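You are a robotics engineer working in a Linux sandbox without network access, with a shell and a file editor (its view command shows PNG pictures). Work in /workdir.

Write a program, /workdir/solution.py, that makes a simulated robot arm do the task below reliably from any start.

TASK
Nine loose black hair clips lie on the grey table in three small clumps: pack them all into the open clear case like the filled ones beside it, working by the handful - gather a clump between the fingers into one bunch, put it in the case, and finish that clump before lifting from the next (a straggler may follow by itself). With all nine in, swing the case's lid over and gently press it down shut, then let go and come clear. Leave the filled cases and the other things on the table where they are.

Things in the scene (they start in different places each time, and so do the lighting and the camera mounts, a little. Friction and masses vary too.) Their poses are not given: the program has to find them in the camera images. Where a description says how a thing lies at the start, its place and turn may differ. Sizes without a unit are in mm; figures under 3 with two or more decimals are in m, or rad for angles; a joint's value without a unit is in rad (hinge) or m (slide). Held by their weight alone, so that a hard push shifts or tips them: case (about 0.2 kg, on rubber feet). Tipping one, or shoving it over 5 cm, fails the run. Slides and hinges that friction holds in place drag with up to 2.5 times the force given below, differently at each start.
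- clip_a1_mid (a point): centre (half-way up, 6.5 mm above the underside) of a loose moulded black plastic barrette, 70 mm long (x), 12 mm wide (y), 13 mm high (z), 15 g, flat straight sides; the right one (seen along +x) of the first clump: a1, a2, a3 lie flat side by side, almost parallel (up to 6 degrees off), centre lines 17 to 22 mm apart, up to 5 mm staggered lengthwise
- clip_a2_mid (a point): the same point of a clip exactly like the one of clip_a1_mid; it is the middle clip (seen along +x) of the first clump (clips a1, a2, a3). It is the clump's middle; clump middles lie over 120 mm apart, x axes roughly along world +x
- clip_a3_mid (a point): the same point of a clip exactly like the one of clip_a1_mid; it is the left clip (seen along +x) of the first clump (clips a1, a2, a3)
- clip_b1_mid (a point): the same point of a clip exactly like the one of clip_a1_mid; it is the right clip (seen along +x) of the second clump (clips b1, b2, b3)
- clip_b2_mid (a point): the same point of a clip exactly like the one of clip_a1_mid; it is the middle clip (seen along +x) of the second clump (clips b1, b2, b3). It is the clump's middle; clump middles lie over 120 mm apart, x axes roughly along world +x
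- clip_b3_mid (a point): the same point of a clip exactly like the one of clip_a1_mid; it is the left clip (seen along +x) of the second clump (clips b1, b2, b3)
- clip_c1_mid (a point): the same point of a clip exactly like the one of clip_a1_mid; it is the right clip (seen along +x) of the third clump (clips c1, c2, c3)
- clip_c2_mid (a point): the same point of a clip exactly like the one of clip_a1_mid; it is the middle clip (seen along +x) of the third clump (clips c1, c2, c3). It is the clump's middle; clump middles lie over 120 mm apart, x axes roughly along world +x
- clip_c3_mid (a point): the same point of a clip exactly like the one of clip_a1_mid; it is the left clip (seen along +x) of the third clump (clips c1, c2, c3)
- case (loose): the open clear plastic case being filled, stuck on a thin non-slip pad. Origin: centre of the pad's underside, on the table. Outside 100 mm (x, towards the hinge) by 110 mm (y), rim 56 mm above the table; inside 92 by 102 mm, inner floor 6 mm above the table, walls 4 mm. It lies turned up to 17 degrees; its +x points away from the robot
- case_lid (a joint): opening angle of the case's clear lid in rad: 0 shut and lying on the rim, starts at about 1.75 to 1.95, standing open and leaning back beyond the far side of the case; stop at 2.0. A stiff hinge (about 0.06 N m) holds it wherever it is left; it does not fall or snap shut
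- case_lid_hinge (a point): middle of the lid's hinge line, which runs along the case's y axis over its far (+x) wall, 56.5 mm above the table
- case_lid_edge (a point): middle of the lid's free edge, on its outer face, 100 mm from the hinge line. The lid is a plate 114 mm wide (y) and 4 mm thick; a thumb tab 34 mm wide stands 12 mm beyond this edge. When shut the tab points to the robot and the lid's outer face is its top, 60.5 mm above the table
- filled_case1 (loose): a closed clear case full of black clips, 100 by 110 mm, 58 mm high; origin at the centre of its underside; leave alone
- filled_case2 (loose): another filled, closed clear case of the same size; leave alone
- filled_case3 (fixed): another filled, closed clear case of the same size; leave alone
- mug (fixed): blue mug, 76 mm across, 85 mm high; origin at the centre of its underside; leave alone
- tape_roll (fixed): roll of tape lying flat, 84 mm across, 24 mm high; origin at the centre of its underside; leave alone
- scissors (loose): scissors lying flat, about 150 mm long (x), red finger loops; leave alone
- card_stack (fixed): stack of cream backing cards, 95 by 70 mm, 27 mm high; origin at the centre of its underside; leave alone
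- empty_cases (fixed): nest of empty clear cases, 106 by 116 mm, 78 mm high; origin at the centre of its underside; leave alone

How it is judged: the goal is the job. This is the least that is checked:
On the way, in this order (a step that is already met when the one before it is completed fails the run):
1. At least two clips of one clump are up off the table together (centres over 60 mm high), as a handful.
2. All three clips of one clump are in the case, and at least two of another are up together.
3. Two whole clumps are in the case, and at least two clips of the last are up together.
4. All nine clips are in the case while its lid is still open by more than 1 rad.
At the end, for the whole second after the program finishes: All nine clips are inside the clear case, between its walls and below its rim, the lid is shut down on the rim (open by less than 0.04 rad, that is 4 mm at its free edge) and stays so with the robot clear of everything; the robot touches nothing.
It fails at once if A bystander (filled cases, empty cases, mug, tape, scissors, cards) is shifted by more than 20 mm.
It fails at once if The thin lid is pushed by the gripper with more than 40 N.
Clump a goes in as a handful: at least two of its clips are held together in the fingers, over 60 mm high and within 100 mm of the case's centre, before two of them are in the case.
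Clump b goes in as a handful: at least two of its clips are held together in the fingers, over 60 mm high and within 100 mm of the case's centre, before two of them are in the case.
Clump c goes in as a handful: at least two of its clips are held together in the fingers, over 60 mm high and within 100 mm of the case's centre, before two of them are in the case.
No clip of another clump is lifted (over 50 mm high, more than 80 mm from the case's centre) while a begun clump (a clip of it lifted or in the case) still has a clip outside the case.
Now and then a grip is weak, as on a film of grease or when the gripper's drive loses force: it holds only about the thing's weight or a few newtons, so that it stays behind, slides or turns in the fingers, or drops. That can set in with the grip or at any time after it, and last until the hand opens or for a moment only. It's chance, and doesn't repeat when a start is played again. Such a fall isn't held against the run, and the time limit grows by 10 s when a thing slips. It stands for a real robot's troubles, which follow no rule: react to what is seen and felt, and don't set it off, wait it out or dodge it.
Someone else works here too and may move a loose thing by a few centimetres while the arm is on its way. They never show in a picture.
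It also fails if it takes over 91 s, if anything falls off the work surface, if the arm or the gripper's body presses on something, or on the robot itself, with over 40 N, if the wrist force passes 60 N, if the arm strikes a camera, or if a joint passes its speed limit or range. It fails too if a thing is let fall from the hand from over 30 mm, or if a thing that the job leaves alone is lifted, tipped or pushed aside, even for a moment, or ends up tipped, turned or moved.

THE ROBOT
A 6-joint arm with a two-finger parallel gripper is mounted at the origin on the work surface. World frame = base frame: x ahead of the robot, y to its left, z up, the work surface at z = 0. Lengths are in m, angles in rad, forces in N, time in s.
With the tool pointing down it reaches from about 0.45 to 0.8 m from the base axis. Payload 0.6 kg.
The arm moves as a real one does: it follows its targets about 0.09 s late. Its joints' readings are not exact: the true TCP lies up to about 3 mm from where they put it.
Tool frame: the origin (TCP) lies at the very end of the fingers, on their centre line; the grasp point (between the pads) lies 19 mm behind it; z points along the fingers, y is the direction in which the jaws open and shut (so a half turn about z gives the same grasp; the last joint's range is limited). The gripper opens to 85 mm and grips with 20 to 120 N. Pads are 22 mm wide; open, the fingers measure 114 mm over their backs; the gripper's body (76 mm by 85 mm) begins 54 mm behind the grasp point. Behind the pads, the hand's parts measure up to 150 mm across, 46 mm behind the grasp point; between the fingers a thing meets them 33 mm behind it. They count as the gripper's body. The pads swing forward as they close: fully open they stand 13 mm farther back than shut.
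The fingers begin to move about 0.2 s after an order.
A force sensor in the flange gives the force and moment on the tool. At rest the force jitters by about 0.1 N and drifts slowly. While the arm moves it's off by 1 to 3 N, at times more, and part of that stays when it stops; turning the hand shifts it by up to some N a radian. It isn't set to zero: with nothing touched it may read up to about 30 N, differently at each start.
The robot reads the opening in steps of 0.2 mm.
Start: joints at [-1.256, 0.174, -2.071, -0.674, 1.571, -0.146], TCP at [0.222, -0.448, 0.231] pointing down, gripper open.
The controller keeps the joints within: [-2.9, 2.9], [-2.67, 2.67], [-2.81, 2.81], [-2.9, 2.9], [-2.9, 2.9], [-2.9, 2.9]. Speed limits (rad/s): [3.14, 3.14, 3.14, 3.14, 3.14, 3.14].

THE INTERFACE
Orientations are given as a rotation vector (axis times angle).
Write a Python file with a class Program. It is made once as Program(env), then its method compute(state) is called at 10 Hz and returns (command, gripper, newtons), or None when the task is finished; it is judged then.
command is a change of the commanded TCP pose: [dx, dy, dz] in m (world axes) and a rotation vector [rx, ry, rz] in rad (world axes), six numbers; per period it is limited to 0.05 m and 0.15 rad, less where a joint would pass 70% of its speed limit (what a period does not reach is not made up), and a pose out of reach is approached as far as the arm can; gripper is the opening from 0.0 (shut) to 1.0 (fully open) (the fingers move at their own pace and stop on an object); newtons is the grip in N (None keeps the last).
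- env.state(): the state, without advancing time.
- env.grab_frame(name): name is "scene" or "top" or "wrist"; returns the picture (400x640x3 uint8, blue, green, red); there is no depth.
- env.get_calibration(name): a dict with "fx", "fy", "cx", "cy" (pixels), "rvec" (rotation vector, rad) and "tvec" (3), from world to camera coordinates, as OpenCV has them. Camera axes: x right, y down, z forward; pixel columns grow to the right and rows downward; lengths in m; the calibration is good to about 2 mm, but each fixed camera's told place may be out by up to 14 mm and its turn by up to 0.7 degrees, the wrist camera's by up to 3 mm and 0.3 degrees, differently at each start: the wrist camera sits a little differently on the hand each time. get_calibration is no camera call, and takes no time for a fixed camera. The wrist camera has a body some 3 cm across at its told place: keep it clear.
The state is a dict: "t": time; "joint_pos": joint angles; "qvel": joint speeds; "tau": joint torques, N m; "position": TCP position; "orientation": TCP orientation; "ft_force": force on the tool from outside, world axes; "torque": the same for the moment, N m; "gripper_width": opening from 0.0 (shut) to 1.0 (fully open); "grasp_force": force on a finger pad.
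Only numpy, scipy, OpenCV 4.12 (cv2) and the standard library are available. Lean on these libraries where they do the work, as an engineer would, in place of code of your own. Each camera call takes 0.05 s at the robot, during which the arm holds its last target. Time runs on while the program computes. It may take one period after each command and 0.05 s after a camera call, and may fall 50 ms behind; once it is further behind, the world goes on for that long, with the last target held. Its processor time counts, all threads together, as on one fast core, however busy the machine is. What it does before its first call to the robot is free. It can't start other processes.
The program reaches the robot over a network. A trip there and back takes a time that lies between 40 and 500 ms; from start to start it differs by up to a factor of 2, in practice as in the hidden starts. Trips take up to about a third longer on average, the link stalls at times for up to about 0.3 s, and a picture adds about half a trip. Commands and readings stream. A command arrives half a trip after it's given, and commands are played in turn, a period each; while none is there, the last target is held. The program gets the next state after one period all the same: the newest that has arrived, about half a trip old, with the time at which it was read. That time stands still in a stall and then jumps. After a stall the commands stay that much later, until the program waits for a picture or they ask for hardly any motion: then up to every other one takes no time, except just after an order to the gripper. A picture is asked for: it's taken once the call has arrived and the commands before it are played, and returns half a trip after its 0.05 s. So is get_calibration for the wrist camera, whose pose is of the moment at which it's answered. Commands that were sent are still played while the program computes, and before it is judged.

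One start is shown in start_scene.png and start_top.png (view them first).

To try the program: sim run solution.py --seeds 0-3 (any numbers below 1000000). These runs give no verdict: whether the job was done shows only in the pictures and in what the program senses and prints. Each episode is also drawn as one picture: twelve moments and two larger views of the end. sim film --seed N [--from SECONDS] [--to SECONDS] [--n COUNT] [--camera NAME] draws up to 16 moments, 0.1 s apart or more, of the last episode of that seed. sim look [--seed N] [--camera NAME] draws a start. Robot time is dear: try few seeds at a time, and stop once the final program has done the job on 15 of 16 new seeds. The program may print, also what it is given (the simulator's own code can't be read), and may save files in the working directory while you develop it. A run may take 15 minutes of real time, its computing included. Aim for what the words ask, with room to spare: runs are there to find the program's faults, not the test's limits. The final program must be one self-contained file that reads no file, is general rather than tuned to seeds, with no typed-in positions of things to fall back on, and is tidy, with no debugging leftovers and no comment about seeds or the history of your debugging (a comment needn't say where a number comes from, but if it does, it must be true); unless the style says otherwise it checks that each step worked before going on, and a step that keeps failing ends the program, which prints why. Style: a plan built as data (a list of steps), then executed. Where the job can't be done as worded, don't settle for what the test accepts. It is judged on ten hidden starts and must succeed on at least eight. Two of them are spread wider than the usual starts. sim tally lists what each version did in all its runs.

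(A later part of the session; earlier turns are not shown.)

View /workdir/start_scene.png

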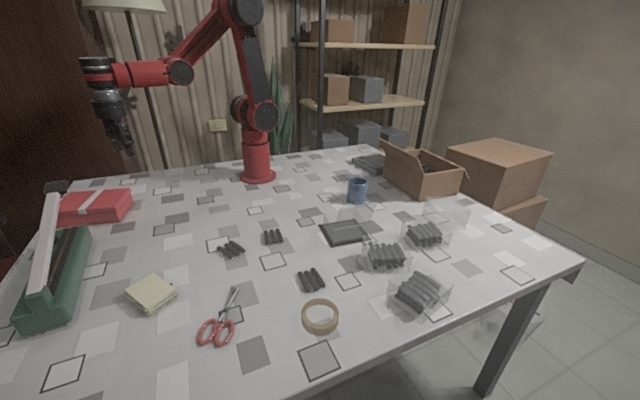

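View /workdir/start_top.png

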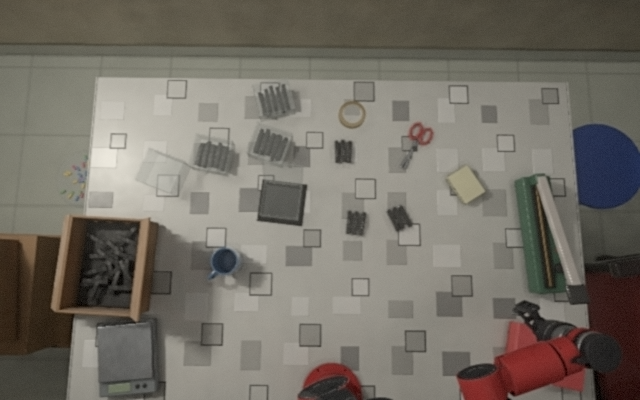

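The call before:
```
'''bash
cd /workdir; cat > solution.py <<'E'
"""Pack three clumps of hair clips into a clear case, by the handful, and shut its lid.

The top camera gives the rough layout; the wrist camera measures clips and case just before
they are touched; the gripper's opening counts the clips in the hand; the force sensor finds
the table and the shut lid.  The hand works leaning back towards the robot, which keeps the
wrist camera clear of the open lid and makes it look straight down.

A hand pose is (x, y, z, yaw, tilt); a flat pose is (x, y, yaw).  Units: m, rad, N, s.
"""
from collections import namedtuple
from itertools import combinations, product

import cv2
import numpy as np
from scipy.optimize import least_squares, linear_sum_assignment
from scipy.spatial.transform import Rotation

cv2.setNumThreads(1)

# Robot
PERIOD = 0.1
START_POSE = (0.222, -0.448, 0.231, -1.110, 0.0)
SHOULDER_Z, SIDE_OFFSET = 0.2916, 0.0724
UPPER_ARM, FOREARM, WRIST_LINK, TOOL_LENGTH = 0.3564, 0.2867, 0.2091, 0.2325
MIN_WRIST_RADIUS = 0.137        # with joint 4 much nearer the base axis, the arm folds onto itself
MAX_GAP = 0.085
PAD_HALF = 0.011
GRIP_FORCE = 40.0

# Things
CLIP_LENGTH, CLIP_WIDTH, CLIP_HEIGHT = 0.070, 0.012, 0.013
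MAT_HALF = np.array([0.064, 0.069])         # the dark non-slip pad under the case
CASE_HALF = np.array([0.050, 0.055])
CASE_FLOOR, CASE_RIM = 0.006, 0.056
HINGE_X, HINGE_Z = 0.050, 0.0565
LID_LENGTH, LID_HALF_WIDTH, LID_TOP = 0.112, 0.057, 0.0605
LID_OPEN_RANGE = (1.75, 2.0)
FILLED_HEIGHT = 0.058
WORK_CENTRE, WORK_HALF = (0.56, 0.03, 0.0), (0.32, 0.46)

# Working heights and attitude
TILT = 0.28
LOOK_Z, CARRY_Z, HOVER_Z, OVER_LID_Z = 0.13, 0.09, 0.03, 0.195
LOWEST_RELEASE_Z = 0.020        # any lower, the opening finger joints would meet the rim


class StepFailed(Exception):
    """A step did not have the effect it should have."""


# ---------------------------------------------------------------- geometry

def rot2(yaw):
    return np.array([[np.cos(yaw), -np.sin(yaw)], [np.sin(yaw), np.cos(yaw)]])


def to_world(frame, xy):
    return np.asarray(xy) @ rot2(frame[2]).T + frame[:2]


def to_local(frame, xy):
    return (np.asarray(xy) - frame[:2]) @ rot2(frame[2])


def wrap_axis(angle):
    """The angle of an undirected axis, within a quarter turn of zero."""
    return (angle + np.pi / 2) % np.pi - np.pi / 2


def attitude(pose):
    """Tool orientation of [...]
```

View /workdir/m.png

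```text
1 0.53 [0.88 0.77 0.65] [0.43 0.43] [ 0.784 -0.342] 0.16
2 0.4 [1.12 1.01 1.  ] [0.5  0.41] [ 0.748 -0.27 ] 0.15
3 0.51 [0.96 0.92 0.8 ] [0.46 0.46 0.43] [ 0.712 -0.286] 0.14
4 0.43 [0.91 0.89 0.8 ] [0.46 0.44 0.44] [ 0.74  -0.254] 0.15
5 0.56 [1.01 0.92 0.88] [0.47 0.45] [ 0.76  -0.238] 0.15
6 0.44 [0.74 0.69 0.63] [0.4 0.4] [ 0.768 -0.266] 0.15
7 0.45 [0.93 0.89 0.78] [0.48 0.44] [ 0.74  -0.254] 0.15
8 0.4 [0.98 0.94 0.91] [0.45 0.45 0.42] [ 0.744 -0.322] 0.15
9 0.45 [0.89 0.88 0.87] [0.46 0.46 0.46] [ 0.752 -0.33 ] 0.15
10 0.49 [0.79 0.73 0.69] [0.37 0.36] [ 0.768 -0.238] 0.15
11 0.46 [1.01 0.89 0.8 ] [0.45 0.45 0.44] [ 0.776 -0.29 ] 0.15
12 0.49 [0.95 0.92 0.91] [0.44 0.43 0.42] [ 0.604 -0.23 ] 0.15
13 0.47 [0.78 0.67 0.59] [0.37 0.37] [ 0.752 -0.302] 0.15
14 0.51 [1.   0.94 0.86] [0.45 0.45 0.43] [ 0.744 -0.286] 0.15
15 0.42 [0.66 0.63 0.6 ] [0.36 0.35] [ 0.748 -0.298] 0.15
16 0.46 [0.96 0.83 0.77] [0.45 0.43] [ 0.78 -0.31] 0.15
17 0.33 [0.75 0.71 0.71] [0.42 0.41 0.35] [ 0.732 -0.266] 0.15
18 0.47 [0.94 0.91 0.88] [0.46 0.42] [ 0.776 -0.246] 0.15
19 0.46 [0.85 0.78 0.76] [0.42 0.4 ] [ 0.728 -0.298] 0.16
20 0.43 [0.93 0.85 0.82] [0.46 0.46] [ 0.74  -0.294] 0.15
21 0.38 [0.76 0.71 0.67] [0.4  0.37 0.33] [ 0.756 -0.322] 0.15
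22 0.48 [0.9  0.87 0.72] [0.47 0.43] [ 0.744 -0.322] 0.15
23 0.49 [1.01 0.91 0.9 ] [0.47 0.44 0.44] [ 0.692 -0.302] 0.15
24 0.5 [0.96 0.6  0.59] [0.45 0.45 0.4  0.4 ] [ 0.72 -0.31] 0.15
25 0.39 [0.68 0.67 0.63] [0.38 0.37 0.35] [ 0.784 -0.298] 0.15
26 0.42 [0.85 0.79 0.71] [0.48 0.44 0.42] [ 0.744 -0.31 ] 0.15
27 0.48 [1.   0.94 0.94] [0.48 0.44] [ 0.716 -0.318] 0.15
28 0.41 [0.94 0.86 0.84] [0.5  0.45 0.44 0.42] [ 0.728 -0.286] 0.15
29 0.52 [0.92 0.91 0.85] [0.46 0.43] [ 0.732 -0.278] 0.15
30 0.49 [0.9  0.78 0.67] [0.4  0.36] [ 0.76  -0.282] 0.15
31 0.46 [0.97 0.95 0.9 ] [0.45 0.42] [ 0.768 -0.266] 0.15
32 0.48 [0.92 0.86 0.83] [0.45 0.43 0.43] [ 0.708 -0.314] 0.15
33 0.41 [0.95 0.94 0.83] [0.44 0.43] [ 0.736 -0.234] 0.15
34 0.4 [0.64 0.62 0.6 ] [0.36 0.35] [ 0.756 -0.318] 0.15
35 0.44 [0.64 0.6  0.56] [0.35 0.33] [ 0.724 -0.25 ] 0.15
36 0.45 [0.75 0.75 0.64] [0.45 0.43 0.42] [ 0.756 -0.274] 0.15
37 0.52 [1.02 0.98 0.96] [0.48 0.47 0.44] [ 0.748 -0.278] 0.15
38 0.41 [0.72 0.71 0.7 ] [0.4  0.38] [ 0.748 -0.25 ] 0.15
39 0.54 [0.96 0.89 0.88] [0.45 0.42] [ 0.704 -0.29 ] 0.15
40 0.49 [0.76 0.68 0.67] [0.42 0.4  0.39] [ 0.764 -0.282] 0.15
41 0.44 [0.73 0.72 0.71] [0.44 0.38 0.36] [ 0.784 -0.166] 0.15
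42 0.4 [0.73 0.71 0.67] [0.37 0.34] [ 0.72  -0.234] 0.15
43 0.53 [0.96 0.94 0.88] [0.48 0.46 0.46] [ 0.756 -0.318] 0.15
44 0.54 [0.93 0.87 0.85] [0.48 0.42 0.41] [ 0.764 -0.29 ] 0.15
45 0.32 [0.96 0.9  0.86] [0.45 0.44 0.42] [ 0.72  -0.294] 0.15
46 0.54 [0.87 0.86 0.83] [0.47 0.44] [ 0.74  -0.302] 0.15
47 0.52 [0.9  0.83 0.76] [0.43 0.42 0.41] [ 0.74 -0.29] 0.15
48 0.34 [1.05 1.   0.88] [0.49 0.47 0.45] [ 0.728 -0.262] 0.15
2 None 0.0005556700000006742 -0.001900000000000005
[[ 0.4399  0.0776 -0.4451]
 [ 0.4651  0.0862 -0.576 ]
 [ 0.4373  0.0916 -0.6021]] 0.040733226999998706
3 None 0.0004270009999984836 -0.001900000000000005
[] 0.0073625980000002755
6 [0.4033 0.2293 0.0873] 0.0287552530000017 -0.001900000000000005
9 [0.4038 0.2294 0.0905] 0.02805132300000146 -0.001900000000000005
12 [0.4034 0.2296 0.088 ] 0.02829456299999933 -0.001900000000000005
13 [0.4028 0.2289 0.0873] 0.027558441000000045 -0.001900000000000005
14 [0.4025 0.2257 0.0854] 0.02755520200000028 -0.001900000000000005
(array([[-0.1832,  0.6654, -2.2928, -1.6917,  1.7003, -0.3901],
       [-0.3014,  0.8154, -2.5261, -2.0868,  1.6672, -0.2861]]), array([0.2723, 0.2025])) [-0.2877  0.8661 -2.502  -2.116   1.6614 -0.2729] (array([[-1.256 ,  0.1741, -2.0714, -0.6748,  1.5708, -0.146 ]]), array([0.2856]))
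```

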